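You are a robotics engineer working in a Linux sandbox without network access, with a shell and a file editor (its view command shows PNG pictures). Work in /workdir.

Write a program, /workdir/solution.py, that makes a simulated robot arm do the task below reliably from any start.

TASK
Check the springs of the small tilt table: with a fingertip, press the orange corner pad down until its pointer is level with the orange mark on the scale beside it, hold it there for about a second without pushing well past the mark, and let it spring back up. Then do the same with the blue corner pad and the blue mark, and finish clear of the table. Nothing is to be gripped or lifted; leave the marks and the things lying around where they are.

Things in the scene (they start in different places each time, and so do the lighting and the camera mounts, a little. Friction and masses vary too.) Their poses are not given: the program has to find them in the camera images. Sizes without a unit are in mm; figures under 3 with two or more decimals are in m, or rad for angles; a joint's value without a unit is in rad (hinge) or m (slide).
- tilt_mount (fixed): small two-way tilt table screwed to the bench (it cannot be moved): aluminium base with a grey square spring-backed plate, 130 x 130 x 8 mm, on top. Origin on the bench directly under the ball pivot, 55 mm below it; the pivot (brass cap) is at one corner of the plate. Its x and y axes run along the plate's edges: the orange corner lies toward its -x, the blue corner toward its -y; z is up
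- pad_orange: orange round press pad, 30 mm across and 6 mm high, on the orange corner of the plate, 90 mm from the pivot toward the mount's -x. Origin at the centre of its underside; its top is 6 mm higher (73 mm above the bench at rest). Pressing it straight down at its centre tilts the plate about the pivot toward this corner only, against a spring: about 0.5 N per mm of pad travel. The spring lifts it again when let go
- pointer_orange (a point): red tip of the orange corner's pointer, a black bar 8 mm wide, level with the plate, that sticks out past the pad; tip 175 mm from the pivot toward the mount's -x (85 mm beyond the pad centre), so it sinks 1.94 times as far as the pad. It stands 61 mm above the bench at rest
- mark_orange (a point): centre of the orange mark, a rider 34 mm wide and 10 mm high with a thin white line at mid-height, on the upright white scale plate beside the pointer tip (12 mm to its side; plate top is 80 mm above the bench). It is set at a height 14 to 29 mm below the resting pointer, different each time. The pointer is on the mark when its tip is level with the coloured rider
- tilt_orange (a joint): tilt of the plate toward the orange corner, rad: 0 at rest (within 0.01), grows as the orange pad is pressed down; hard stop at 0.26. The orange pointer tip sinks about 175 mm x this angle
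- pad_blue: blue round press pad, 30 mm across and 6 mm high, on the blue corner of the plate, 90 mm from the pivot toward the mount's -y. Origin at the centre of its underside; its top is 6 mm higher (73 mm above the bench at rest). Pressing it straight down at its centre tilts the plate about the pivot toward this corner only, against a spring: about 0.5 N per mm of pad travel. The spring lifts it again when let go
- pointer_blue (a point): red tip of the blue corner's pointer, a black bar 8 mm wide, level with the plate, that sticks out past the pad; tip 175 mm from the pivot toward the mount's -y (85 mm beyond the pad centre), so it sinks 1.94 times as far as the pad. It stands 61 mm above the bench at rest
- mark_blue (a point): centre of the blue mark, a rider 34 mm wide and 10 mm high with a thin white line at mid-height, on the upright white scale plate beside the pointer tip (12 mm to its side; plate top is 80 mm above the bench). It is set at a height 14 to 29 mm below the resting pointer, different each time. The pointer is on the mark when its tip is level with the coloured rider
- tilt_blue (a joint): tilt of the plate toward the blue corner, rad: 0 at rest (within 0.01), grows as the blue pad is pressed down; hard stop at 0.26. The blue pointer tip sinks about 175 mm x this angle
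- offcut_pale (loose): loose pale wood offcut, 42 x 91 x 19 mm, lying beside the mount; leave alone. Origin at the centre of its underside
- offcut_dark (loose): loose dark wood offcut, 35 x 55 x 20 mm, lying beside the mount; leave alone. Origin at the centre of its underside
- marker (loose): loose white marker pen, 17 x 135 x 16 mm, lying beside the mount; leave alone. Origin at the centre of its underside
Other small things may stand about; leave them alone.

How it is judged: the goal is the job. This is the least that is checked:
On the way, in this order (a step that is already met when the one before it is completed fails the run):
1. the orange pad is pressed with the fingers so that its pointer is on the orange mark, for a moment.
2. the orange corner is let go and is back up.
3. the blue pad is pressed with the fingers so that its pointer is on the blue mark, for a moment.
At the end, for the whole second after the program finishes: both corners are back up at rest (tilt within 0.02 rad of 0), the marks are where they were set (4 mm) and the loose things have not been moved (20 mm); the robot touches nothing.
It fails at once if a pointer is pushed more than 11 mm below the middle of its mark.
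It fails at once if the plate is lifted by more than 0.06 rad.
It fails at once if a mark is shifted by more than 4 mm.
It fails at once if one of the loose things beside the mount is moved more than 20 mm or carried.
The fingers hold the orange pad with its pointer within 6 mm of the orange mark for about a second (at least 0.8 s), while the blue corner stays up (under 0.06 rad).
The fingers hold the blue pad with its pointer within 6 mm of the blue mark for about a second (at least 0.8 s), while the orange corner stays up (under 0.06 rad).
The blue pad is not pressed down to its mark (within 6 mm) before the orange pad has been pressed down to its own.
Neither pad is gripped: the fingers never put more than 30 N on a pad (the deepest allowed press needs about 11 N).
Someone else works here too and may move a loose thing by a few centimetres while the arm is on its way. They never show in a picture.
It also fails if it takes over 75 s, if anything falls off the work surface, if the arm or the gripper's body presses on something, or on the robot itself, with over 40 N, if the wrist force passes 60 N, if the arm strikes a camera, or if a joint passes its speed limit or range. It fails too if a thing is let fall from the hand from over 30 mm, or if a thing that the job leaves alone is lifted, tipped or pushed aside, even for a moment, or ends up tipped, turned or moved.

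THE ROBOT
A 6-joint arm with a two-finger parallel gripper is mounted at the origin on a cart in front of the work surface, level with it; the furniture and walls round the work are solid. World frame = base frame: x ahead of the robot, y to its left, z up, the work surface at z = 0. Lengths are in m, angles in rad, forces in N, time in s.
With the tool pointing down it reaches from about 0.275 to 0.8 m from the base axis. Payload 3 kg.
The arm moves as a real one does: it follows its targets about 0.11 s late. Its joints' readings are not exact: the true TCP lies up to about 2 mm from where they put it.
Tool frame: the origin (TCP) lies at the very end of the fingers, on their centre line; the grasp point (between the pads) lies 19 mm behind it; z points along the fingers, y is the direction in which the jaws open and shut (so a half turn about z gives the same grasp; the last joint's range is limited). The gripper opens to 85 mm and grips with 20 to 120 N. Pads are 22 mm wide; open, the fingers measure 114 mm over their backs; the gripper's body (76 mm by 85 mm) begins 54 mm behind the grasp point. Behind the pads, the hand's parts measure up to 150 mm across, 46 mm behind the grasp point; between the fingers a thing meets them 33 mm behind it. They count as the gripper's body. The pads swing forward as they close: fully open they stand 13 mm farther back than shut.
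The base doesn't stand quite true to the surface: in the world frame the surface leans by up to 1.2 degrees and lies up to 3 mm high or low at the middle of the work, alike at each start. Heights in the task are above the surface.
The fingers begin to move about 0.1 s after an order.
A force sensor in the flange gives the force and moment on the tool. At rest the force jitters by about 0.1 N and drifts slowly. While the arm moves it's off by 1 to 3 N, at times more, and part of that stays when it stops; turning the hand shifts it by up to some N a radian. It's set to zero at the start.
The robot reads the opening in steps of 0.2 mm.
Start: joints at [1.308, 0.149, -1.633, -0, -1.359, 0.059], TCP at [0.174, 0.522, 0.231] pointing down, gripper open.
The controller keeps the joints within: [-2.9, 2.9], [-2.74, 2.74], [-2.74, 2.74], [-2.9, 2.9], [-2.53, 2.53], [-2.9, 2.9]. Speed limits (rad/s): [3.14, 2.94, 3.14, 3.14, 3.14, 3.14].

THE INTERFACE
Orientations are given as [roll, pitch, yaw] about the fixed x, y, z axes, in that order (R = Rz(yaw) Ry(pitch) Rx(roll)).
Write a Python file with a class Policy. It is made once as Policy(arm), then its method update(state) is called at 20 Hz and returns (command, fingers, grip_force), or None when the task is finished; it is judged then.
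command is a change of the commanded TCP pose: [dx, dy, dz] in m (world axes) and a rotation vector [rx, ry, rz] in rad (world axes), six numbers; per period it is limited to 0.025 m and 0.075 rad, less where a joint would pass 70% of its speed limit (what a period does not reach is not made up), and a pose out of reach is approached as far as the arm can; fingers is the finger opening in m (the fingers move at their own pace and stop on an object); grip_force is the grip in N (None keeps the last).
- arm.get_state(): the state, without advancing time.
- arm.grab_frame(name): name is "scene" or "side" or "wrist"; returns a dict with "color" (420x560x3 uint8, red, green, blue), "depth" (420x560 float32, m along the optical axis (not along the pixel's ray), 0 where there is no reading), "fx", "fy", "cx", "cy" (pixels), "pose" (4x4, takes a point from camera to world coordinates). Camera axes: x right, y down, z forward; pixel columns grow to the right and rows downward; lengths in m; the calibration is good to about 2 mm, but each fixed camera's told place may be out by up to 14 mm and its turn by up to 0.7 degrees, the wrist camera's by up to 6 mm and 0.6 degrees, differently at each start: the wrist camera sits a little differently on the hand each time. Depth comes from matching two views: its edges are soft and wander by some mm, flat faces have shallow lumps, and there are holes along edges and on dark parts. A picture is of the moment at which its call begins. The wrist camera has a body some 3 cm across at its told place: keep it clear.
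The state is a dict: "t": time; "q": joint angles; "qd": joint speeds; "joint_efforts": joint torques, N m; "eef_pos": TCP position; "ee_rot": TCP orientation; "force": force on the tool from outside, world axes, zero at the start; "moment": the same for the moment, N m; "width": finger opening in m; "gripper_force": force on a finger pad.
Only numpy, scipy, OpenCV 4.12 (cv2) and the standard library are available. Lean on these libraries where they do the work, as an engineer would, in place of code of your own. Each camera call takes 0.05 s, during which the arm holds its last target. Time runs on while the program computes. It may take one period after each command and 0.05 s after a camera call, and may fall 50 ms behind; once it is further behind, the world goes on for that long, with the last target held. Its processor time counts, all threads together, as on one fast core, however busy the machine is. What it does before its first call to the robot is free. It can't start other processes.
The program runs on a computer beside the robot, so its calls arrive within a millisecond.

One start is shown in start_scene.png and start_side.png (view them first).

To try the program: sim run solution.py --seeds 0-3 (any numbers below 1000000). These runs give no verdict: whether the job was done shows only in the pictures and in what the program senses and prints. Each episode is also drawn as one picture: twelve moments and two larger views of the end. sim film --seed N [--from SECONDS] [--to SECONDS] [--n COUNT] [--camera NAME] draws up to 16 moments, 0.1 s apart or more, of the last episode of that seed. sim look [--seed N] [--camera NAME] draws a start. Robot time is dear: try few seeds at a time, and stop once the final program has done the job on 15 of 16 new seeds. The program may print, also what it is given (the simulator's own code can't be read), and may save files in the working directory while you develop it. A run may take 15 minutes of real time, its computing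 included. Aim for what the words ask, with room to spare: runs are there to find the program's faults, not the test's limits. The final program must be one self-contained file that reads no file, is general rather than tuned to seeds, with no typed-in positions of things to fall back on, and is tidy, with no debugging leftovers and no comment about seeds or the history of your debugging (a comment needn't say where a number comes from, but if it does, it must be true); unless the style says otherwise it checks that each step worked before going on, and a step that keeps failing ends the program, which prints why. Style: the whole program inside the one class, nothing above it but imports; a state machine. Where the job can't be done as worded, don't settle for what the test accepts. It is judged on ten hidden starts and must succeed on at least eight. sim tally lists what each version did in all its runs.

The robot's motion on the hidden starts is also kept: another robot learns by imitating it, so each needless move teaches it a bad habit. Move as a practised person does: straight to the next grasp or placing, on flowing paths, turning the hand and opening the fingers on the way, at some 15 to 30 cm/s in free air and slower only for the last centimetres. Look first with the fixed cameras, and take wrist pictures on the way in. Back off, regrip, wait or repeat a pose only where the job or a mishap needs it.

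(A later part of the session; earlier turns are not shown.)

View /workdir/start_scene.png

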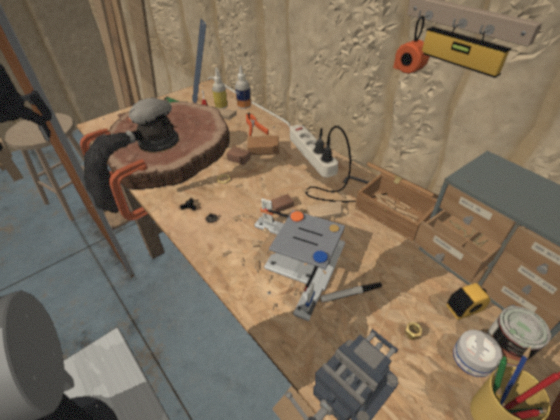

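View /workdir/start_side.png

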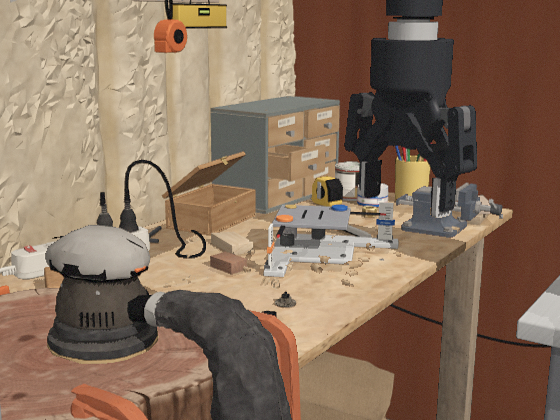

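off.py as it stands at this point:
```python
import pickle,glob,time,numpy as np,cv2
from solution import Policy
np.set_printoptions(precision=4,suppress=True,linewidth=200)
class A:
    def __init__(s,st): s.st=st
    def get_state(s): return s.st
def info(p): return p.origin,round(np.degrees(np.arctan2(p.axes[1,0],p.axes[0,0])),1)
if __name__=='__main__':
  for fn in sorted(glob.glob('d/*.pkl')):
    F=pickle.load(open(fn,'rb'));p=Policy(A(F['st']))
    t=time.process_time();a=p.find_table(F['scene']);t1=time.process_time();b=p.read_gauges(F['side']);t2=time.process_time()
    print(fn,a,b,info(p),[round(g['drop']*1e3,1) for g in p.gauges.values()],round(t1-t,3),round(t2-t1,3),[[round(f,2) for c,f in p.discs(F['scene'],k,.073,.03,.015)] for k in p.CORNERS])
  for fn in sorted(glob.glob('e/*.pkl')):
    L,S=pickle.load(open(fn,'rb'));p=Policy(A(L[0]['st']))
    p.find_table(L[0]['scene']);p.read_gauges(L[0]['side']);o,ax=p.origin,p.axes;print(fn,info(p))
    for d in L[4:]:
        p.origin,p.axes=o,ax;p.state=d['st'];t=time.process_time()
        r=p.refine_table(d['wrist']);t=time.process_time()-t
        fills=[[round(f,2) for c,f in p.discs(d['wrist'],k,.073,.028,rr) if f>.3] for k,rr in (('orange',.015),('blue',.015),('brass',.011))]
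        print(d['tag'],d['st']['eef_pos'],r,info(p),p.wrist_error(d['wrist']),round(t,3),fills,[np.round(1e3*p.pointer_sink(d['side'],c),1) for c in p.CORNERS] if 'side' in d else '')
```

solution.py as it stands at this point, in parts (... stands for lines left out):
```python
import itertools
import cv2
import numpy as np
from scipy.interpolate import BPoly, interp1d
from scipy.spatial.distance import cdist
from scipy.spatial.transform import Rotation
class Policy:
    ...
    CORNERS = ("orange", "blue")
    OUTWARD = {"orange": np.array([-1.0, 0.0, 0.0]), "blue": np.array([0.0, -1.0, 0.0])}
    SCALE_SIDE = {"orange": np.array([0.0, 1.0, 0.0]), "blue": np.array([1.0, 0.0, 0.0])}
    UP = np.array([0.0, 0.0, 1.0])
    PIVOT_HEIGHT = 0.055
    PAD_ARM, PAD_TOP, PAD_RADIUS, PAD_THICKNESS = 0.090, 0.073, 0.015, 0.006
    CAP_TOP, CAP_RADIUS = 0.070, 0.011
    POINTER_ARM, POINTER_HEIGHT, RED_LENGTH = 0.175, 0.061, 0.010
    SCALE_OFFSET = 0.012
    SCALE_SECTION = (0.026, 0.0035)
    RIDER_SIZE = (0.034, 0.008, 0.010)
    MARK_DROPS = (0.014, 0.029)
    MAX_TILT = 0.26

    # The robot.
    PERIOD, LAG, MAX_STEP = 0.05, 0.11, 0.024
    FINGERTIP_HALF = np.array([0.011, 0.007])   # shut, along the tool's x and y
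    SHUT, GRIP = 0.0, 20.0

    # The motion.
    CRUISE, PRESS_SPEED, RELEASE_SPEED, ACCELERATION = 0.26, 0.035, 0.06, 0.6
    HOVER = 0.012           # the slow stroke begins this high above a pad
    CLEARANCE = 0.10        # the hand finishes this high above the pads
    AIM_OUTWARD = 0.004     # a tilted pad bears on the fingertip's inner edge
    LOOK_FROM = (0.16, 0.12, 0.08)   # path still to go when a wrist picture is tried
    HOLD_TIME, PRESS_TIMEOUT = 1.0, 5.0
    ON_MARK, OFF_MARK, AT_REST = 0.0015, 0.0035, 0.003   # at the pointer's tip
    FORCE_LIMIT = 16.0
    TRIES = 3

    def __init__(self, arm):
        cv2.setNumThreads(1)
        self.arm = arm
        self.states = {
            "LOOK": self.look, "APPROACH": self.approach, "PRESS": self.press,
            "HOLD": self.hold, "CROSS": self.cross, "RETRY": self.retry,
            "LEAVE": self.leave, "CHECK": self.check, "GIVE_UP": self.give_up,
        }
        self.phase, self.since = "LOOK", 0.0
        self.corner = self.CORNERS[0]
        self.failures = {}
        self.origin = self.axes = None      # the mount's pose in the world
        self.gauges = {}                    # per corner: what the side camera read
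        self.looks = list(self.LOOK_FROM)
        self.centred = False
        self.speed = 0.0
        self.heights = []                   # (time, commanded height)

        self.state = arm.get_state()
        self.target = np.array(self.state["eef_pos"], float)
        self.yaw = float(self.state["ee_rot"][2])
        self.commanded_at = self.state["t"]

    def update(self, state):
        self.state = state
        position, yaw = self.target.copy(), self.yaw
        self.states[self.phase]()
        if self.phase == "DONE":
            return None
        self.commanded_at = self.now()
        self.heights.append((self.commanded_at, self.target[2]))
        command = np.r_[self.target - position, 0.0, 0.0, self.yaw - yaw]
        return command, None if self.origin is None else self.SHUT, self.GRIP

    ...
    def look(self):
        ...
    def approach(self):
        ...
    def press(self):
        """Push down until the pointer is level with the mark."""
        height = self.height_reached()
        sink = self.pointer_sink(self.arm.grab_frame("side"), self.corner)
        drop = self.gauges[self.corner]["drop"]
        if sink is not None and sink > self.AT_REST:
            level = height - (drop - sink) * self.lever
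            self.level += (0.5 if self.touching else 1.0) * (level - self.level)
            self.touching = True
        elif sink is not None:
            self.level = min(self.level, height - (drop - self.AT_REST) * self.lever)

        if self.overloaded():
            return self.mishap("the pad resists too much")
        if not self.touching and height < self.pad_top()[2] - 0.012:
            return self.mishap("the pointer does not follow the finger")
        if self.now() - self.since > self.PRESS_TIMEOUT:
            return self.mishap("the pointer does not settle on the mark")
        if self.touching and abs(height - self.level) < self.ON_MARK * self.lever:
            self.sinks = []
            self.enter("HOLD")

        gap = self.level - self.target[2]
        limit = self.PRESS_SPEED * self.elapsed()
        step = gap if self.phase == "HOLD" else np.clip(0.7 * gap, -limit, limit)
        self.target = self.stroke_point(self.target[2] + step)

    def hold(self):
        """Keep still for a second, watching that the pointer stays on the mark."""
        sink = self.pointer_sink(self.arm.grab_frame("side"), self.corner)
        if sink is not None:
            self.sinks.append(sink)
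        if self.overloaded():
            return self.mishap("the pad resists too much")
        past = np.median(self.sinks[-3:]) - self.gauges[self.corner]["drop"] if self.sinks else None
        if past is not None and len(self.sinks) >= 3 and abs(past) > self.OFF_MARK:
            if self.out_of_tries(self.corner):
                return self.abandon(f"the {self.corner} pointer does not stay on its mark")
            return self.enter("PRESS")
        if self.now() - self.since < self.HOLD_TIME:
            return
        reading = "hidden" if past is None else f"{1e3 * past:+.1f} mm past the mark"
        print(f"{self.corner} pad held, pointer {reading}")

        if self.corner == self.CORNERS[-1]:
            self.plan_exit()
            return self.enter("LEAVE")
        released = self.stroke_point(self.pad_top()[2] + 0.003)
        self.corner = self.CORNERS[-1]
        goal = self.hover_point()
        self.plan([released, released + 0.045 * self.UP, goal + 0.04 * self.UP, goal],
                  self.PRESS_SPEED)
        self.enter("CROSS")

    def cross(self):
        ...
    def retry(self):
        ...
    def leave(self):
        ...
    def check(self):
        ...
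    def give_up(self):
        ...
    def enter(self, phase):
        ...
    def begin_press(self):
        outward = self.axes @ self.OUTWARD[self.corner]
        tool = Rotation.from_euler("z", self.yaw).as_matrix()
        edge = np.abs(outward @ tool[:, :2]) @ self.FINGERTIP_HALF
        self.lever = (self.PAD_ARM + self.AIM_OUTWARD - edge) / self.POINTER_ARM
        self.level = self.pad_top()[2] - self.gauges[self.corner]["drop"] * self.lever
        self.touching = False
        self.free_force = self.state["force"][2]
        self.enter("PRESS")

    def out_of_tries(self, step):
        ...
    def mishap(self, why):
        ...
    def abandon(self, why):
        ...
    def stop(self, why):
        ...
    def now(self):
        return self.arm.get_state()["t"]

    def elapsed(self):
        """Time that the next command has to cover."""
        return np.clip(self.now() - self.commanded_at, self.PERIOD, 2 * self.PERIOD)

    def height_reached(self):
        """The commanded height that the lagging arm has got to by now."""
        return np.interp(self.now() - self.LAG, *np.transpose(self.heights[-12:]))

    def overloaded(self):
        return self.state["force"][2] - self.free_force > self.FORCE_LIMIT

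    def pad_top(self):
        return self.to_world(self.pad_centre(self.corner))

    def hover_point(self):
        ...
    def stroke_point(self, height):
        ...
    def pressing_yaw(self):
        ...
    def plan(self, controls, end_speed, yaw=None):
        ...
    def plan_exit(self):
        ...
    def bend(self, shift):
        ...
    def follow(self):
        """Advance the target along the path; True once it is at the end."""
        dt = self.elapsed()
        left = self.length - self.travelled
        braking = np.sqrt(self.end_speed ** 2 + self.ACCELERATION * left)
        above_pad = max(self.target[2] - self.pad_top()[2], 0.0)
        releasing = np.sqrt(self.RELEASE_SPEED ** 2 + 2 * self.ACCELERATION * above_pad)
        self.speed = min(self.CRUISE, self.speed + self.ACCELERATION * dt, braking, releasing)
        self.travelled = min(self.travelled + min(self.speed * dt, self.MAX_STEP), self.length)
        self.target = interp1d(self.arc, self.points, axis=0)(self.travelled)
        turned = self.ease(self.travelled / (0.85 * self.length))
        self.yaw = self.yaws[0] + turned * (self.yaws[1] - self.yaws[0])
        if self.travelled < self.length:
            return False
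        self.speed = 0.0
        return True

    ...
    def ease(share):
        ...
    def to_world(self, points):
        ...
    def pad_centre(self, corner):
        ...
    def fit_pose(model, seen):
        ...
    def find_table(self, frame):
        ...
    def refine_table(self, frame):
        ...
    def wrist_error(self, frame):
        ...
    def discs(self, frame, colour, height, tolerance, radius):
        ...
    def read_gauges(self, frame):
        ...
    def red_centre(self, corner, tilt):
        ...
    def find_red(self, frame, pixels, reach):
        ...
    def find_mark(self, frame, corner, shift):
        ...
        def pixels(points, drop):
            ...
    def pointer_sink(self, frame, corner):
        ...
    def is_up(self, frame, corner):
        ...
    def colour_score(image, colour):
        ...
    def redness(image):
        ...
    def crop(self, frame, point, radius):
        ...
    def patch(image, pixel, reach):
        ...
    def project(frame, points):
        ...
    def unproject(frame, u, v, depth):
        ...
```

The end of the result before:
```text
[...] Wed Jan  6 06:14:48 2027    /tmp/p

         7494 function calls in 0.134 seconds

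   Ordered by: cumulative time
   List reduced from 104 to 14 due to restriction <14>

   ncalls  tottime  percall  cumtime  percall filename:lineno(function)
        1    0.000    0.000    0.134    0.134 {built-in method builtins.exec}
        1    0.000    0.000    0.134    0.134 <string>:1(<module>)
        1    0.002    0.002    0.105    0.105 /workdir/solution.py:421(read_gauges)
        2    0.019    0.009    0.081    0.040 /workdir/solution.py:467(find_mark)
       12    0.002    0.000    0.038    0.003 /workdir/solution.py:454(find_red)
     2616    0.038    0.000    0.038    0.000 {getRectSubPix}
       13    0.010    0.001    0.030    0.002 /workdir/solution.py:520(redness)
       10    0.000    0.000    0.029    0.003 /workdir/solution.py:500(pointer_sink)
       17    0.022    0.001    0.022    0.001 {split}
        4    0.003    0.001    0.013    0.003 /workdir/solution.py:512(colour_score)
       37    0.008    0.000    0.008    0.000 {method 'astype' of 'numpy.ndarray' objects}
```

```bash
cd /workdir; python3 - <<'E'
s=open('solution.py').read()
def rep(a,b):
    global s
    assert s.count(a)==1,a
    s=s.replace(a,b)
rep('''        if sink is not None and sink > self.AT_REST:
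            level = height - (drop - sink) * self.lever
            self.level += (0.5 if self.touching else 1.0) * (level - self.level)
            self.touching = True
        elif sink is not None:
            self.level = min(self.level, height - (drop - self.AT_REST) * self.lever)
''','''        if sink is not None:
            # Before contact this falls short of the true level, so aiming at it cannot overshoot.
            level = height - (drop - sink) * self.lever
            self.level += (0.5 if self.touching else 1.0) * (level - self.level)
            self.touching = sink > self.AT_REST
''')
rep('''        self.level = self.pad_top()[2] - self.gauges[self.corner]["drop"] * self.lever
''','''        self.level = self.pad_top()[2]      # the height that puts the pointer on the mark
''')
rep("HOVER = 0.012 ","HOVER = 0.010 ")
open('solution.py','w').write(s)
E
cat > mk.sh <<'X'
cp solution.py dev.py; cat >> dev.py <<'E'

import pickle, os
Base=Policy
class Rec:
    def __init__(s,a): s.a=a; s.fr=[]
    def get_state(s): return s.a.get_state()
    def grab_frame(s,n):
        st=s.a.get_state(); f=s.a.grab_frame(n); s.fr.append((n,s.p.phase,s.p.corner,st,f)); return f
class Policy(Base):
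    def __init__(s,arm):
        r=Rec(arm); r.p=s; Base.__init__(s,r); s.log=[]
    def update(s,st):
        ph=s.phase; o=Base.update(s,st); s.log.append((ph,s.corner,st,s.target.copy(),s.yaw))
        if o is None:
            name='%03d_%03d'%(s.origin[0]*1e3,s.origin[1]*1e3+100) if s.origin is not None else 'x%d'%len(os.listdir('/workdir/r'))
            print(name,'yaw',np.degrees(np.arctan2(s.axes[1,0],s.axes[0,0])).round(1) if s.axes is not None else None,s.failures,'t',st['t'])
            pickle.dump((s.log,s.arm.fr,s.origin,s.axes,s.gauges),open('/workdir/r/%s.pkl'%name,'wb'))
        return o
E
X
mkdir -p r; sh mk.sh; sim run dev.py --seeds 10-11;  sim run dev.py --seeds 15
```

```text
seed 10: ran (9.7 s)
  peaks (forces smoothed over 0.04 s; joint_speed as a share of its limit): {'wrist_N': 7.9, 'joint_speed': 0.16}
  printed:
    orange mark: 16.0 mm below its pointer
    blue mark: 17.8 mm below its pointer
    orange pad held, pointer +2.7 mm past the mark
    blue pad held, pointer +2.7 mm past the mark
    done: both corners pressed to their marks and back up
    568_253 yaw -63.2 {} t 8.35
seed 11: stopped at 9.41 s: the program stopped with an error, or used up its computing time (9.41 s, 0.06 s of it while the program computed)
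  peaks (forces smoothed over 0.04 s; joint_speed as a share of its limit): {'wrist_N': 10.36, 'joint_speed': 0.26}
  printed:
    Traceback (most recent call last):
      File "/workdir/dev.py", line 565, in update
        pickle.dump((s.log,s.arm.fr,s.origin,s.axes,s.gauges),open('/workdir/r/%s.pkl'%name,'wb'))
        ~~~~~~~~~~~^^^^^^^^^^^^^^^^^^^^^^^^^^^^^^^^^^^^^^^^^^^^^^^^^^^^^^^^^^^^^^^^^^^^^^^^^^^^^^^
    OSError: [Errno 27] File too large
    orange mark: 21.3 mm below its pointer
    blue mark: 27.3 mm below its pointer
    orange pad held, pointer +2.9 mm past the mark
    blue pad held, pointer +2.7 mm past the mark
    done: both corners pressed to their marks and back up
    551_245 yaw -112.0 {} t 9.3583
seed 10 drawn, picture: /workdir/pics/film_10_10.png
seed 11 drawn, picture: /workdir/pics/film_10_11.png
2 run
seed 15: stopped at 9.00 s: the program stopped with an error, or used up its computing time (9.0 s)
  peaks (forces smoothed over 0.04 s; joint_speed as a share of its limit): {'wrist_N': 13.63, 'joint_speed': 0.16}
  printed:
    Traceback (most recent call last):
      File "/workdir/dev.py", line 565, in update
        pickle.dump((s.log,s.arm.fr,s.origin,s.axes,s.gauges),open('/workdir/r/%s.pkl'%name,'wb'))
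        ~~~~~~~~~~~^^^^^^^^^^^^^^^^^^^^^^^^^^^^^^^^^^^^^^^^^^^^^^^^^^^^^^^^^^^^^^^^^^^^^^^^^^^^^^^
    OSError: [Errno 27] File too large
    orange mark: 27.3 mm below its pointer
    blue mark: 15.8 mm below its pointer
    orange pad held, pointer +3.3 mm past the mark
    blue pad held, pointer +3.2 mm past the mark
    done: both corners pressed to their marks and back up
    549_264 yaw -66.3 {} t 8.95
seed 15 drawn, picture: /workdir/pics/film_11_15.png
1 run
```

```bash
cd /workdir; wc -l solution.py; ls -l r; find r -size +60M -newer r/568_253.pkl -delete; cat > tr.py <<'E'
import pickle,sys,numpy as np
from off import *
log,fr,o,ax,g=pickle.load(open(sys.argv[1],'rb'))
p=Policy(A(log[0][2]));p.origin,p.axes,p.gauges=o,ax,g
sk={round(st['t'],2):p.pointer_sink(f,c) for n,ph,c,st,f in fr if n=='side'}
prev=None
for ph,c,st,tg,y in log:
    v=0 if prev is None else np.linalg.norm(st['eef_pos']-prev['eef_pos'])/(st['t']-prev['t']);prev=st
    s=sk.get(round(st['t'],2))
    print('%.2f'%st['t'],ph,(tg*1e3).round(1),(st['eef_pos']*1e3).round(1),'v %.3f'%v,st['force'].round(1),'' if s is None else round(s*1e3,1))
E
python3 tr.py r/568_253.pkl
```

```text
548 solution.py
total 193888
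-rw-r--r-- 1 agent agent 67108864 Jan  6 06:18 549_264.pkl
-rw-r--r-- 1 agent agent 67108864 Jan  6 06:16 551_245.pkl
-rw-r--r-- 1 agent agent 64320593 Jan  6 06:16 568_253.pkl
0.00 LOOK [173.9 521.5 230.7] [173.9 521.5 230.7] v 0.000 [0. 0. 0.] 
0.15 APPROACH [175.  520.6 230.7] [173.9 521.5 230.8] v 0.000 [-0.1  0.2 -0. ] 
0.20 APPROACH [177.4 518.8 230.7] [173.9 521.5 230.7] v 0.000 [ 0.1 -0.1 -0.2] 
0.25 APPROACH [181.  516.1 230.7] [173.9 521.5 230.7] v 0.000 [-0.1 -0.1 -0.1] 
0.30 APPROACH [185.8 512.4 230.7] [174.3 521.4 230.8] v 0.009 [-1.3  0.3 -0.4] 
0.35 APPROACH [191.7 507.9 230.6] [176.2 520.5 231.4] v 0.045 [-1.3  0.7  0.6] 
0.40 APPROACH [198.9 502.4 230.5] [179.7 517.9 231.6] v 0.086 [-1.8  0.5 -0.1] 
0.45 APPROACH [207.2 496.  230.4] [184.4 513.9 231.5] v 0.125 [-0.9  0.4 -0.8] 
0.50 APPROACH [216.8 488.8 230.1] [190.5 508.7 231.3] v 0.160 [-1.2  0.7  1.1] 
0.55 APPROACH [227.1 480.9 229.8] [197.8 502.6 231.1] v 0.190 [-1.3  1.2  0.5] 
0.60 APPROACH [237.4 473.  229.4] [206.2 496.  231. ] v 0.214 [-1.3  1.2  0.2] 
0.65 APPROACH [247.7 465.1 228.8] [215.6 489.1 230.8] v 0.234 [-0.8 -0.2  0.1] 
0.70 APPROACH [258.1 457.2 228.2] [225.6 481.6 230.6] v 0.250 [ 0.   0.3 -0.6] 
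0.75 APPROACH [268.4 449.3 227.6] [235.8 473.8 230.3] v 0.257 [0.2 0.5 0.2] 
0.80 APPROACH [278.7 441.5 226.8] [246.2 465.9 229.9] v 0.260 [-1.3  0.1 -0.1] 
0.85 APPROACH [289.  433.6 225.9] [256.5 458.  229.3] v 0.260 [-0.1  0.8 -0.5] 
0.90 APPROACH [299.3 425.7 224.9] [266.9 450.2 228.7] v 0.260 [-0.7  1.2 -0.2] 
0.95 APPROACH [309.6 417.9 223.7] [277.2 442.3 227.9] v 0.260 [-0.1  0.3 -0.8] 
1.00 APPROACH [319.9 410.  222.5] [287.5 434.5 227.1] v 0.260 [-0.1  0.2 -0. ] 
1.05 APPROACH [330.1 402.2 221.1] [297.8 426.6 226.1] v 0.260 [0.2 0.1 0. ] 
1.10 APPROACH [340.4 394.3 219.6] [308.1 418.8 225. ] v 0.260 [ 0.6  0.9 -0.8] 
1.15 APPROACH [350.6 386.5 217.9] [318.4 411.  224.1] v 0.259 [-0.3 -0.   1. ] 
1.20 APPROACH [360.9 378.7 216.1] [328.7 403.2 223.5] v 0.258 [ 0.1  1.6 -0.4] 
1.25 APPROACH [371.1 370.9 214.1] [339.  395.5 223.3] v 0.258 [ 0.3  0.9 -0.7] 
1.30 APPROACH [381.3 363.1 211.9] [349.3 387.8 223. ] v 0.258 [0.8 1.  1. ] 
1.35 APPROACH [391.4 355.4 209.5] [359.4 379.8 221.8] v 0.258 [ 0.1  0.6 -0. ] 
1.40 APPROACH [401.5 347.6 206.9] [369.2 371.5 219.4] v 0.260 [-0.9  0.7  0.5] 
1.45 APPROACH [411.6 339.9 204. ] [378.7 363.1 216.3] v 0.262 [ 0.   0.2 -0.4] 
1.50 APPROACH [421.6 332.3 200.9] [388.  354.5 212.6] v 0.264 [0.2 0.7 0.1] 
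1.55 APPROACH [431.6 324.7 197.5] [397.5 346.3 209.1] v 0.261 [-0.7  0.6 -1.2] 
1.60 APPROACH [441.5 317.1 193.7] [407.4 338.5 206.1] v 0.259 [-0.4 -0.  -0.6] 
1.65 APPROACH [451.3 309.6 189.5] [417.4 331.  203.1] v 0.258 [-0.3  1.9 -0. ] 
1.70 APPROACH [468.3 295.1 179.8] [427.5 323.6 199.9] v 0.258 [1.1 0.8 1.2] 
1.80 APPROACH [476.8 286.9 173.3] [444.3 310.6 193.1] v 0.223 [-0.7  2.3  1.2] 
1.85 APPROACH [484.8 278.5 165.8] [452.7 303.8 189.2] v 0.230 [-0.9  1.2  0.9] 
1.90 APPROACH [492.3 270.5 157.7] [462.7 295.7 183.6] v 0.280 [ 0.2  2.3 -0.1] 
1.95 APPROACH [498.9 263.2 149.3] [472.2 287.1 176.8] v 0.290 [0.1 2.1 0.4] 
2.00 APPROACH [504.7 256.9 140.9] [480.6 278.5 169.2] v 0.285 [-0.6  0.5 -0.9] 
2.05 APPROACH [509.7 251.5 132.5] [488.4 270.6 161.4] v 0.271 [0.7 1.5 0.7] 
2.10 APPROACH [514.  247.2 124.2] [495.5 263.5 153.6] v 0.254 [0.5 0.9 0.3] 
2.15 APPROACH [517.4 243.8 116.4] [502.1 257.4 145.9] v 0.237 [0.7 1.3 0.9] 
2.20 APPROACH [520.2 241.4 109. ] [507.9 252.2 137.8] v 0.224 [ 1.  -0.7  0.6] 
2.25 APPROACH [522.3 239.8 102.2] [513.  248.  129.4] v 0.213 [ 0.5  0.4 -0.4] 
2.30 APPROACH [523.8 238.7  96. ] [517.1 244.8 121. ] v 0.198 [ 0.3 -0.4 -0.1] 
2.35 APPROACH [524.7 237.9  90.4] [520.4 242.4 113.1] v 0.178 [ 0.7  0.2 -0.4] 
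2.40 APPROACH [525.3 237.5  85.5] [523.  240.8 105.9] v 0.156 [ 0.8  1.  -0.8] 
2.45 APPROACH [525.5 237.3  81.5] [525.  239.9  99.4] v 0.136 [0.6 1.2 0.1] 
2.50 APPROACH [525.6 237.2  78.2] [525.9 239.1  93.4] v 0.124 [1.2 1.3 0.2] 
2.55 APPROACH [525.7 237.2  76.5] [526.1 238.5  87.9] v 0.110 [0.9 0.9 0.3] 
2.60 PRESS [525.7 237.2  73. ] [526.  238.1  83.3] v 0.092 [ 0.4  0.7 -0.5] 1.3
2.70 PRESS [525.7 237.2  69.5] [525.6 237.7  77.9] v 0.055 [ 0.9  0.5 -0. ] 1.3
2.80 PRESS [525.6 237.3  66. ] [525.9 237.9  75.1] v 0.029 [0.9 1.1 0.4] 1.3
2.90 PRESS [525.4 237.8  62.5] [526.  237.9  71.7] v 0.033 [0.7 0.5 0.3] 1.3
3.00 PRESS [525.2 238.1  60.4] [526.  237.9  68.1] v 0.037 [-0.4  3.1  1.8] 5.7
3.10 PRESS [525.2 238.2  59.8] [526.  238.   64.6] v 0.035 [-1.4  4.1  4.4] 11.7
3.20 PRESS [525.2 238.2  60. ] [525.9 238.   62. ] v 0.026 [-1.4  5.4  5.3] 16.4
3.30 HOLD [525.2 238.2  60. ] [525.9 238.   60.9] v 0.011 [-2.1  6.5  5.7] 18.5
3.40 HOLD [525.2 238.2  60. ] [525.9 238.   60.8] v 0.001 [-1.7  6.9  5.8] 18.7
3.50 HOLD [525.2 238.2  60. ] [525.9 238.   60.8] v 0.000 [-2.   6.7  6.1] 18.5
3.60 HOLD [525.2 238.2  60. ] [525.9 238.   60.8] v 0.000 [-1.9  6.8  5.8] 18.6
3.70 HOLD [525.2 238.2  60. ] [525.9 238.   60.8] v 0.000 [-1.9  6.6  5.9] 18.7
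3.80 HOLD [525.2 238.2  60. ] [525.9 238.   60.8] v 0.000 [-1.8  6.6  6.1] 18.7
3.90 HOLD [525.2 238.2  60. ] [525.9 238.   60.8] v 0.000 [-1.7  6.7  5.6] 18.7
4.00 HOLD [525.2 238.2  60. ] [525.9 238.   60.8] v 0.000 [-1.7  7.   5.7] 18.7
4.10 HOLD [525.2 238.2  60. ] [525.9 238.   60.8] v 0.000 [-1.8  6.6  5.9] 18.7
4.20 HOLD [525.2 238.2  60. ] [525.9 238.   60.8] v 0.000 [-1.9  6.6  5.8] 18.7
4.30 CROSS [525.3 238.   61.5] [525.9 238.   60.8] v 0.000 [-1.8  6.7  6.1] 
4.35 CROSS [525.4 237.7  64.5] [525.9 238.   60.8] v 0.000 [-1.7  6.9  5.7] 
4.40 CROSS [525.6 237.4  67.4] [525.9 238.   60.8] v 0.000 [-1.7  6.7  6. ] 
4.45 CROSS [525.7 237.2  70.9] [525.9 238.   60.8] v 0.000 [-1.8  6.8  5.9] 
4.50 CROSS [525.4 236.4  75.5] [525.8 237.9  60.8] v 0.004 [-1.5  6.9  5.8] 
4.55 CROSS [524.6 234.1  81. ] [524.9 237.4  61.5] v 0.024 [1.  5.8 4.2] 
4.60 CROSS [523.2 229.8  86.6] [523.8 236.7  63.6] v 0.050 [3.1 1.9 0.5] 
4.65 CROSS [521.2 223.5  91.7] [522.5 235.1  67.7] v 0.092 [-0.2  0.3 -1.2] 
4.70 CROSS [518.6 215.8  96. ] [522.1 232.8  74.3] v 0.140 [-0.6  0.6 -1.7] 
4.75 CROSS [515.8 207.   99.4] [522.5 229.5  82.2] v 0.171 [0.6 1.8 0.1] 
4.80 CROSS [512.6 197.5 102. ] [522.  224.2  89.3] v 0.177 [0.4 0.9 1.4] 
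4.85 CROSS [509.3 187.4 103.7] [520.2 217.1  94.8] v 0.183 [1.2 1.2 0.8] 
4.90 CROSS [505.9 177.  104.7] [517.4 208.6  98.7] v 0.195 [ 0.1  2.  -0.3] 
4.95 CROSS [502.5 166.4 104.9] [514.3 199.2 101.4] v 0.206 [ 0.3  2.3 -0.1] 
5.00 CROSS [499.2 156.5 104.4] [511.  189.2 103.3] v 0.214 [0.8 1.  0.7] 
5.05 CROSS [496.2 147.4 103.2] [507.3 178.8 104.4] v 0.222 [ 0.7  1.3 -0.1] 
5.10 CROSS [493.5 139.1 101.4] [503.3 168.2 104.8] v 0.226 [-0.1  0.7 -0.3] 
5.15 CROSS [491.1 131.8  99. ] [499.  158.  104.4] v 0.221 [-1.3 -0.1 -0. ] 
5.20 CROSS [489.  125.4  96.2] [495.5 148.7 103.5] v 0.201 [-0.7  0.8  0.3] 
5.25 CROSS [487.3 120.1  92.8] [492.9 140.4 101.9] v 0.177 [0.  1.  0.1] 
5.30 CROSS [485.9 116.   89.1] [490.8 133.   99.6] v 0.159 [1.  0.1 0.6] 
5.35 CROSS [485.  113.2  85.2] [489.  126.6  96.8] v 0.145 [ 0.4  0.9 -0.1] 
5.40 CROSS [484.5 111.6  81.4] [487.4 121.2  93.5] v 0.131 [1.3 0.7 0.5] 
5.45 CROSS [484.3 111.   78.3] [486.1 117.   89.8] v 0.115 [ 0.4  0.4 -0.4] 
5.50 CROSS [484.2 110.9  73. ] [485.3 114.1  86.6] v 0.089 [ 0.2  0.7 -0.2] 0.0
5.60 PRESS [484.2 110.9  69.5] [485.5 111.7  82.9] v 0.043 [-0.   1.1  1.2] 0.0
5.70 PRESS [484.2 110.9  66. ] [486.  111.6  78.6] v 0.044 [0.3 1.1 0.5] 0.0
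5.80 PRESS [483.6 110.6  62.5] [485.3 111.5  73.1] v 0.056 [-0.   0.8  0.1] 0.0
5.90 PRESS [483.2 110.4  59. ] [484.7 111.3  68.4] v 0.047 [0.2 1.5 1.5] 1.9
6.00 PRESS [483.1 110.3  57.7] [484.1 111.1  64.6] v 0.039 [-0.2  0.4  3.5] 9.5
6.10 PRESS [483.1 110.3  57.6] [483.7 111.   61.1] v 0.035 [-0.6 -0.5  4.5] 16.5
6.20 PRESS [483.1 110.3  58. ] [483.5 110.9  59.1] v 0.020 [0.2 0.  5.4] 19.4
6.30 HOLD [483.1 110.3  58. ] [483.5 110.9  58.6] v 0.005 [-0.2  0.7  5.4] 20.5
6.40 HOLD [483.1 110.3  58. ] [483.5 110.9  58.6] v 0.000 [0.  0.9 5.7] 20.4
6.50 HOLD [483.1 110.3  58. ] [483.5 110.9  58.6] v 0.000 [0.1 0.5 6. ] 20.4
6.60 HOLD [483.1 110.3  58. ] [483.5 110.9  58.6] v 0.000 [0.2 0.6 5.9] 20.3
6.70 HOLD [483.1 110.3  58. ] [483.5 110.9  58.6] v 0.000 [-0.1  0.8  6. ] 20.4
6.80 HOLD [483.1 110.3  58. ] [483.5 110.9  58.6] v 0.000 [0.1 0.5 5.7] 20.4
6.90 HOLD [483.1 110.3  58. ] [483.5 110.9  58.6] v 0.000 [-0.2  0.6  5.8] 20.4
7.00 HOLD [483.1 110.3  58. ] [483.5 110.9  58.6] v 0.000 [0.  0.6 6.1] 20.4
7.10 HOLD [483.1 110.3  58. ] [483.5 110.9  58.6] v 0.000 [-0.2  0.9  5.6] 20.4
7.20 HOLD [483.1 110.3  58. ] [483.5 110.9  58.6] v 0.000 [-0.1  0.6  5.7] 20.4
7.30 LEAVE [483.1 110.3  59.5] [483.5 110.9  58.6] v 0.000 [-0.2  0.7  5.7] 
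7.35 LEAVE [483.1 110.3  62.5] [483.5 110.9  58.6] v 0.000 [-0.   0.6  6. ] 
7.40 LEAVE [483.1 110.3  65.5] [483.5 110.9  58.6] v 0.000 [0.  0.7 5.9] 
7.45 LEAVE [483.1 110.3  68.5] [483.5 110.9  58.6] v 0.000 [-0.   0.5  6. ] 
7.50 LEAVE [483.1 110.3  72.4] [483.3 110.8  58.7] v 0.006 [3.7 2.  5.2] 
7.55 LEAVE [483.1 110.3  77.5] [482.2 110.5  59.9] v 0.031 [2.6 1.2 3.6] 
7.60 LEAVE [483.1 110.3  84. ] [480.2 109.9  62.3] v 0.064 [1.8 1.7 1.6] 
7.65 LEAVE [483.1 110.3  91.9] [478.5 109.4  66.2] v 0.086 [ 0.3  1.  -0.7] 
7.70 LEAVE [483.1 110.3 101.1] [478.1 109.3  72. ] v 0.116 [ 0.4  0.2 -1. ] 
7.75 LEAVE [483.1 110.3 111. ] [479.  109.6  79.6] v 0.154 [ 0.8  0.  -0.6] 
7.80 LEAVE [483.1 110.3 120.1] [480.2 109.9  88.7] v 0.183 [ 0.4  1.2 -0.9] 
7.85 LEAVE [483.1 110.3 128.5] [480.9 110.1  98.3] v 0.193 [ 0.6  0.6 -0.7] 
7.90 LEAVE [483.1 110.3 136. ] [481.3 110.2 107.9] v 0.193 [ 0.3  1.2 -0.8] 
7.95 LEAVE [483.1 110.3 142.8] [481.5 110.3 117.1] v 0.185 [-0.1  0.6 -0.4] 
8.00 LEAVE [483.1 110.3 148.7] [481.7 110.4 125.7] v 0.171 [-0.4  0.  -0.2] 
8.05 LEAVE [483.1 110.3 153.9] [481.8 110.4 133.4] v 0.155 [0.1 0.5 0.5] 
8.10 LEAVE [483.1 110.3 158.2] [481.9 110.4 140.4] v 0.139 [-0.2  1.6 -0.5] 
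8.15 LEAVE [483.1 110.3 161.8] [482.  110.5 146.7] v 0.127 [0.7 2.3 0.3] 
8.20 LEAVE [483.1 110.3 164.4] [482.3 110.6 152.3] v 0.112 [0.  1.1 0. ] 
8.25 LEAVE [483.1 110.3 166.2] [482.6 110.6 157.1] v 0.096 [-0.4  1.1  0.5] 
8.30 LEAVE [483.1 110.3 166.5] [482.8 110.7 160.9] v 0.077 [0.7 0.7 1.1] 
8.35 CHECK [483.1 110.3 166.5] [482.9 110.7 163.8] v 0.058 [0.1 0.5 0.5] 0.0
```

```bash
cd /workdir; python3 - <<'E'
s=open('solution.py').read()
def rep(a,b):
    global s
    assert s.count(a)==1,a
    s=s.replace(a,b)
rep('''        height = self.height_reached()
''','''        height = self.state["eef_pos"][2]
''')
a=s.index('    def height_reached');b=s.index('    def overloaded');s=s[:a]+s[b:]
rep('''        self.heights = []                   # (time, commanded height)
''','')
rep('''        self.heights.append((self.commanded_at, self.target[2]))
''','')
rep('''    PERIOD, LAG, MAX_STEP = 0.05, 0.11, 0.024
''','''    PERIOD, MAX_STEP = 0.05, 0.024
    GIVE = 0.0006           # against the spring, the arm stops this far above its target
''')
rep("gap = self.level - self.target[2]","gap = self.level - self.GIVE - self.target[2]")
rep("HOLD_TIME, PRESS_TIMEOUT = 1.0, 5.0","HOLD_TIME, PRESS_TIMEOUT = 0.9, 5.0")
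rep("0.26, 0.035, 0.06, 0.6","0.26, 0.035, 0.05, 0.6")
rep('''    ON_MARK, OFF_MARK, AT_REST = 0.0015, 0.0035, 0.003   # at the pointer's tip
''','''    ON_MARK, OFF_MARK, AT_REST = 0.002, 0.0035, 0.004   # at the pointer's tip
''')
rep("above_pad = max(self.target[2] - self.pad_top()[2], 0.0)","above_pad = max(self.target[2] - self.pad_top()[2] - self.HOVER / 2, 0.0)")
rep("released = self.stroke_point(self.pad_top()[2] + 0.003)","released = self.stroke_point(self.pad_top()[2] + self.HOVER / 2)")
open('solution.py','w').write(s)
s=open('mk.sh').read()
rep("s.fr.append((n,s.p.phase,s.p.corner,st,f)); return f","s.fr.append((n,s.p.phase,s.p.corner,st,dict(f,depth=None) if n=='side' else f)); return f")
rep("ph=s.phase; o=","ph=s.phase\n        if WRIST and ph=='HOLD' and s.corner=='orange' and st['t']-s.since>.4 and not hasattr(s,'w'): s.w=s.arm.grab_frame('wrist')\n        o=")
rep("Base=Policy","Base=Policy; WRIST=True")
open('mk.sh','w').write(s)
E
rm r/*; sh mk.sh; sim run dev.py --seeds 10-13
cat > ov.py <<'E'
import pickle,sys,numpy as np,itertools,glob
from off import *
cube=np.array(list(itertools.product((-.5,.5),repeat=3)))
def draw(im,p,f,pts,x0,y0,z,sh,col):
    q=(p.project(f,p.to_world(pts))+sh-[x0,y0]+.5)*z
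    for i in range(8):
        for j in range(i):
            if bin(i^j).count('1')==1: cv2.line(im,tuple(q[i].astype(int)),tuple(q[j].astype(int)),col,1,cv2.LINE_AA)
rows=[]
for fn in sys.argv[1:]:
    log,fr,o,ax,g=pickle.load(open(fn,'rb'))
    p=Policy(A(log[0][2]));p.origin,p.axes,p.gauges=o,ax,g;row=[]
    for c in p.CORNERS:
        B=np.array([p.OUTWARD[c],p.SCALE_SIDE[c],p.UP]);d=g[c]['drop']
        rider=(cube*p.RIDER_SIZE+[.175,.012,.061-d])@B
        scale=(cube*[.026,.0035,.0001]+[.175,.012,.08])@B
        S=[x for x in fr if x[0]=='side']
        for f,dr in((S[0][4],1),([x for x in S if x[1]=='HOLD' and x[2]==c][-1][4],0)):
            t0=np.array([np.interp(0,g[c]['sinks'],g[c]['track'][:,k]) for k in(0,1)]);sh=t0-p.project(f,p.to_world(p.red_centre(c,0)))
            x0,y0=(t0-[17,14]).astype(int);im=cv2.resize(f['color'][y0:y0+42,x0:x0+34,::-1],None,fx=9,fy=9,interpolation=cv2.INTER_NEAREST)
            if dr: draw(im,p,f,rider,x0,y0,9,sh,(0,255,0));draw(im,p,f,scale,x0,y0,9,sh,(255,0,255))
            t=p.find_red(f,g[c]['track'],2);cv2.circle(im,tuple(((t-[x0,y0]+.5)*9).astype(int)),2,(255,255,0),-1)
            row.append(im)
        W=[x for x in fr if x[0]=='wrist' and x[1]=='HOLD']
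        if c=='orange' and W:
            f=W[0][4];p.state=[x for x in fr if x[0]=='wrist'][0][3];p.origin=o+p.wrist_error([x for x in fr if x[0]=='wrist'][0][4])
            x0,y0=(p.project(f,p.to_world(rider.mean(0)))-[70,25]).astype(int)
            w=cv2.resize(f['color'][y0:y0+63,x0:x0+110,::-1],None,fx=6,fy=6,interpolation=cv2.INTER_CUBIC)
            draw(w,p,f,rider,x0,y0,6,0,(0,255,0));draw(w,p,f,scale,x0,y0,6,0,(255,0,255));p.origin=o
    if W: row.append(w)
    cv2.putText(row[0],fn,(5,20),0,.6,(0,0,255),2)
    rows.append(np.hstack(row))
cv2.imwrite('o.png',np.vstack(rows))
E
python3 ov.py r/*.pkl
```

View /workdir/o.png

```text
seed 10: ran (10.34 s, 0.14 s of it while the program computed)
  peaks (forces smoothed over 0.04 s; joint_speed as a share of its limit): {'wrist_N': 6.86, 'joint_speed': 0.16}
  printed:
    orange mark: 16.0 mm below its pointer
    blue mark: 17.8 mm below its pointer
    orange pad held, pointer -0.6 mm past the mark
    blue pad held, pointer -0.7 mm past the mark
    done: both corners pressed to their marks and back up
    568_253 yaw -63.1 {} t 8.9167
seed 11: ran (10.9 s)
  peaks (forces smoothed over 0.04 s; joint_speed as a share of its limit): {'wrist_N': 8.77, 'joint_speed': 0.26}
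  printed:
    orange mark: 21.3 mm below its pointer
    blue mark: 27.3 mm below its pointer
    orange pad held, pointer -1.7 mm past the mark
    blue pad held, pointer -1.3 mm past the mark
    done: both corners pressed to their marks and back up
    551_245 yaw -112.0 {} t 9.55
seed 12: ran (11.32 s, 0.07 s of it while the program computed)
  peaks (forces smoothed over 0.04 s; joint_speed as a share of its limit): {'wrist_N': 7.62, 'joint_speed': 0.16}
  printed:
    orange mark: 15.3 mm below its pointer
    blue mark: 28.5 mm below its pointer
    orange pad held, pointer -0.6 mm past the mark
    blue pad held, pointer -1.0 mm past the mark
    done: both corners pressed to their marks and back up
    605_267 yaw -68.6 {} t 9.9667
seed 13: ran (12.12 s, 0.07 s of it while the program computed)
  peaks (forces smoothed over 0.04 s; joint_speed as a share of its limit): {'wrist_N': 12.62, 'joint_speed': 0.17}
  printed:
    orange mark: 28.8 mm below its pointer
    blue mark: 15.3 mm below its pointer
    orange pad held, pointer -1.8 mm past the mark
    blue pad held, pointer -0.4 mm past the mark
    done: both corners pressed to their marks and back up
    573_186 yaw -94.8 {} t 10.775
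seed 10 drawn, picture: /workdir/pics/film_15_10.png
seed 11 drawn, picture: /workdir/pics/film_15_11.png
seed 12 drawn, picture: /workdir/pics/film_15_12.png
seed 13 drawn, picture: /workdir/pics/film_15_13.png
4 run
```

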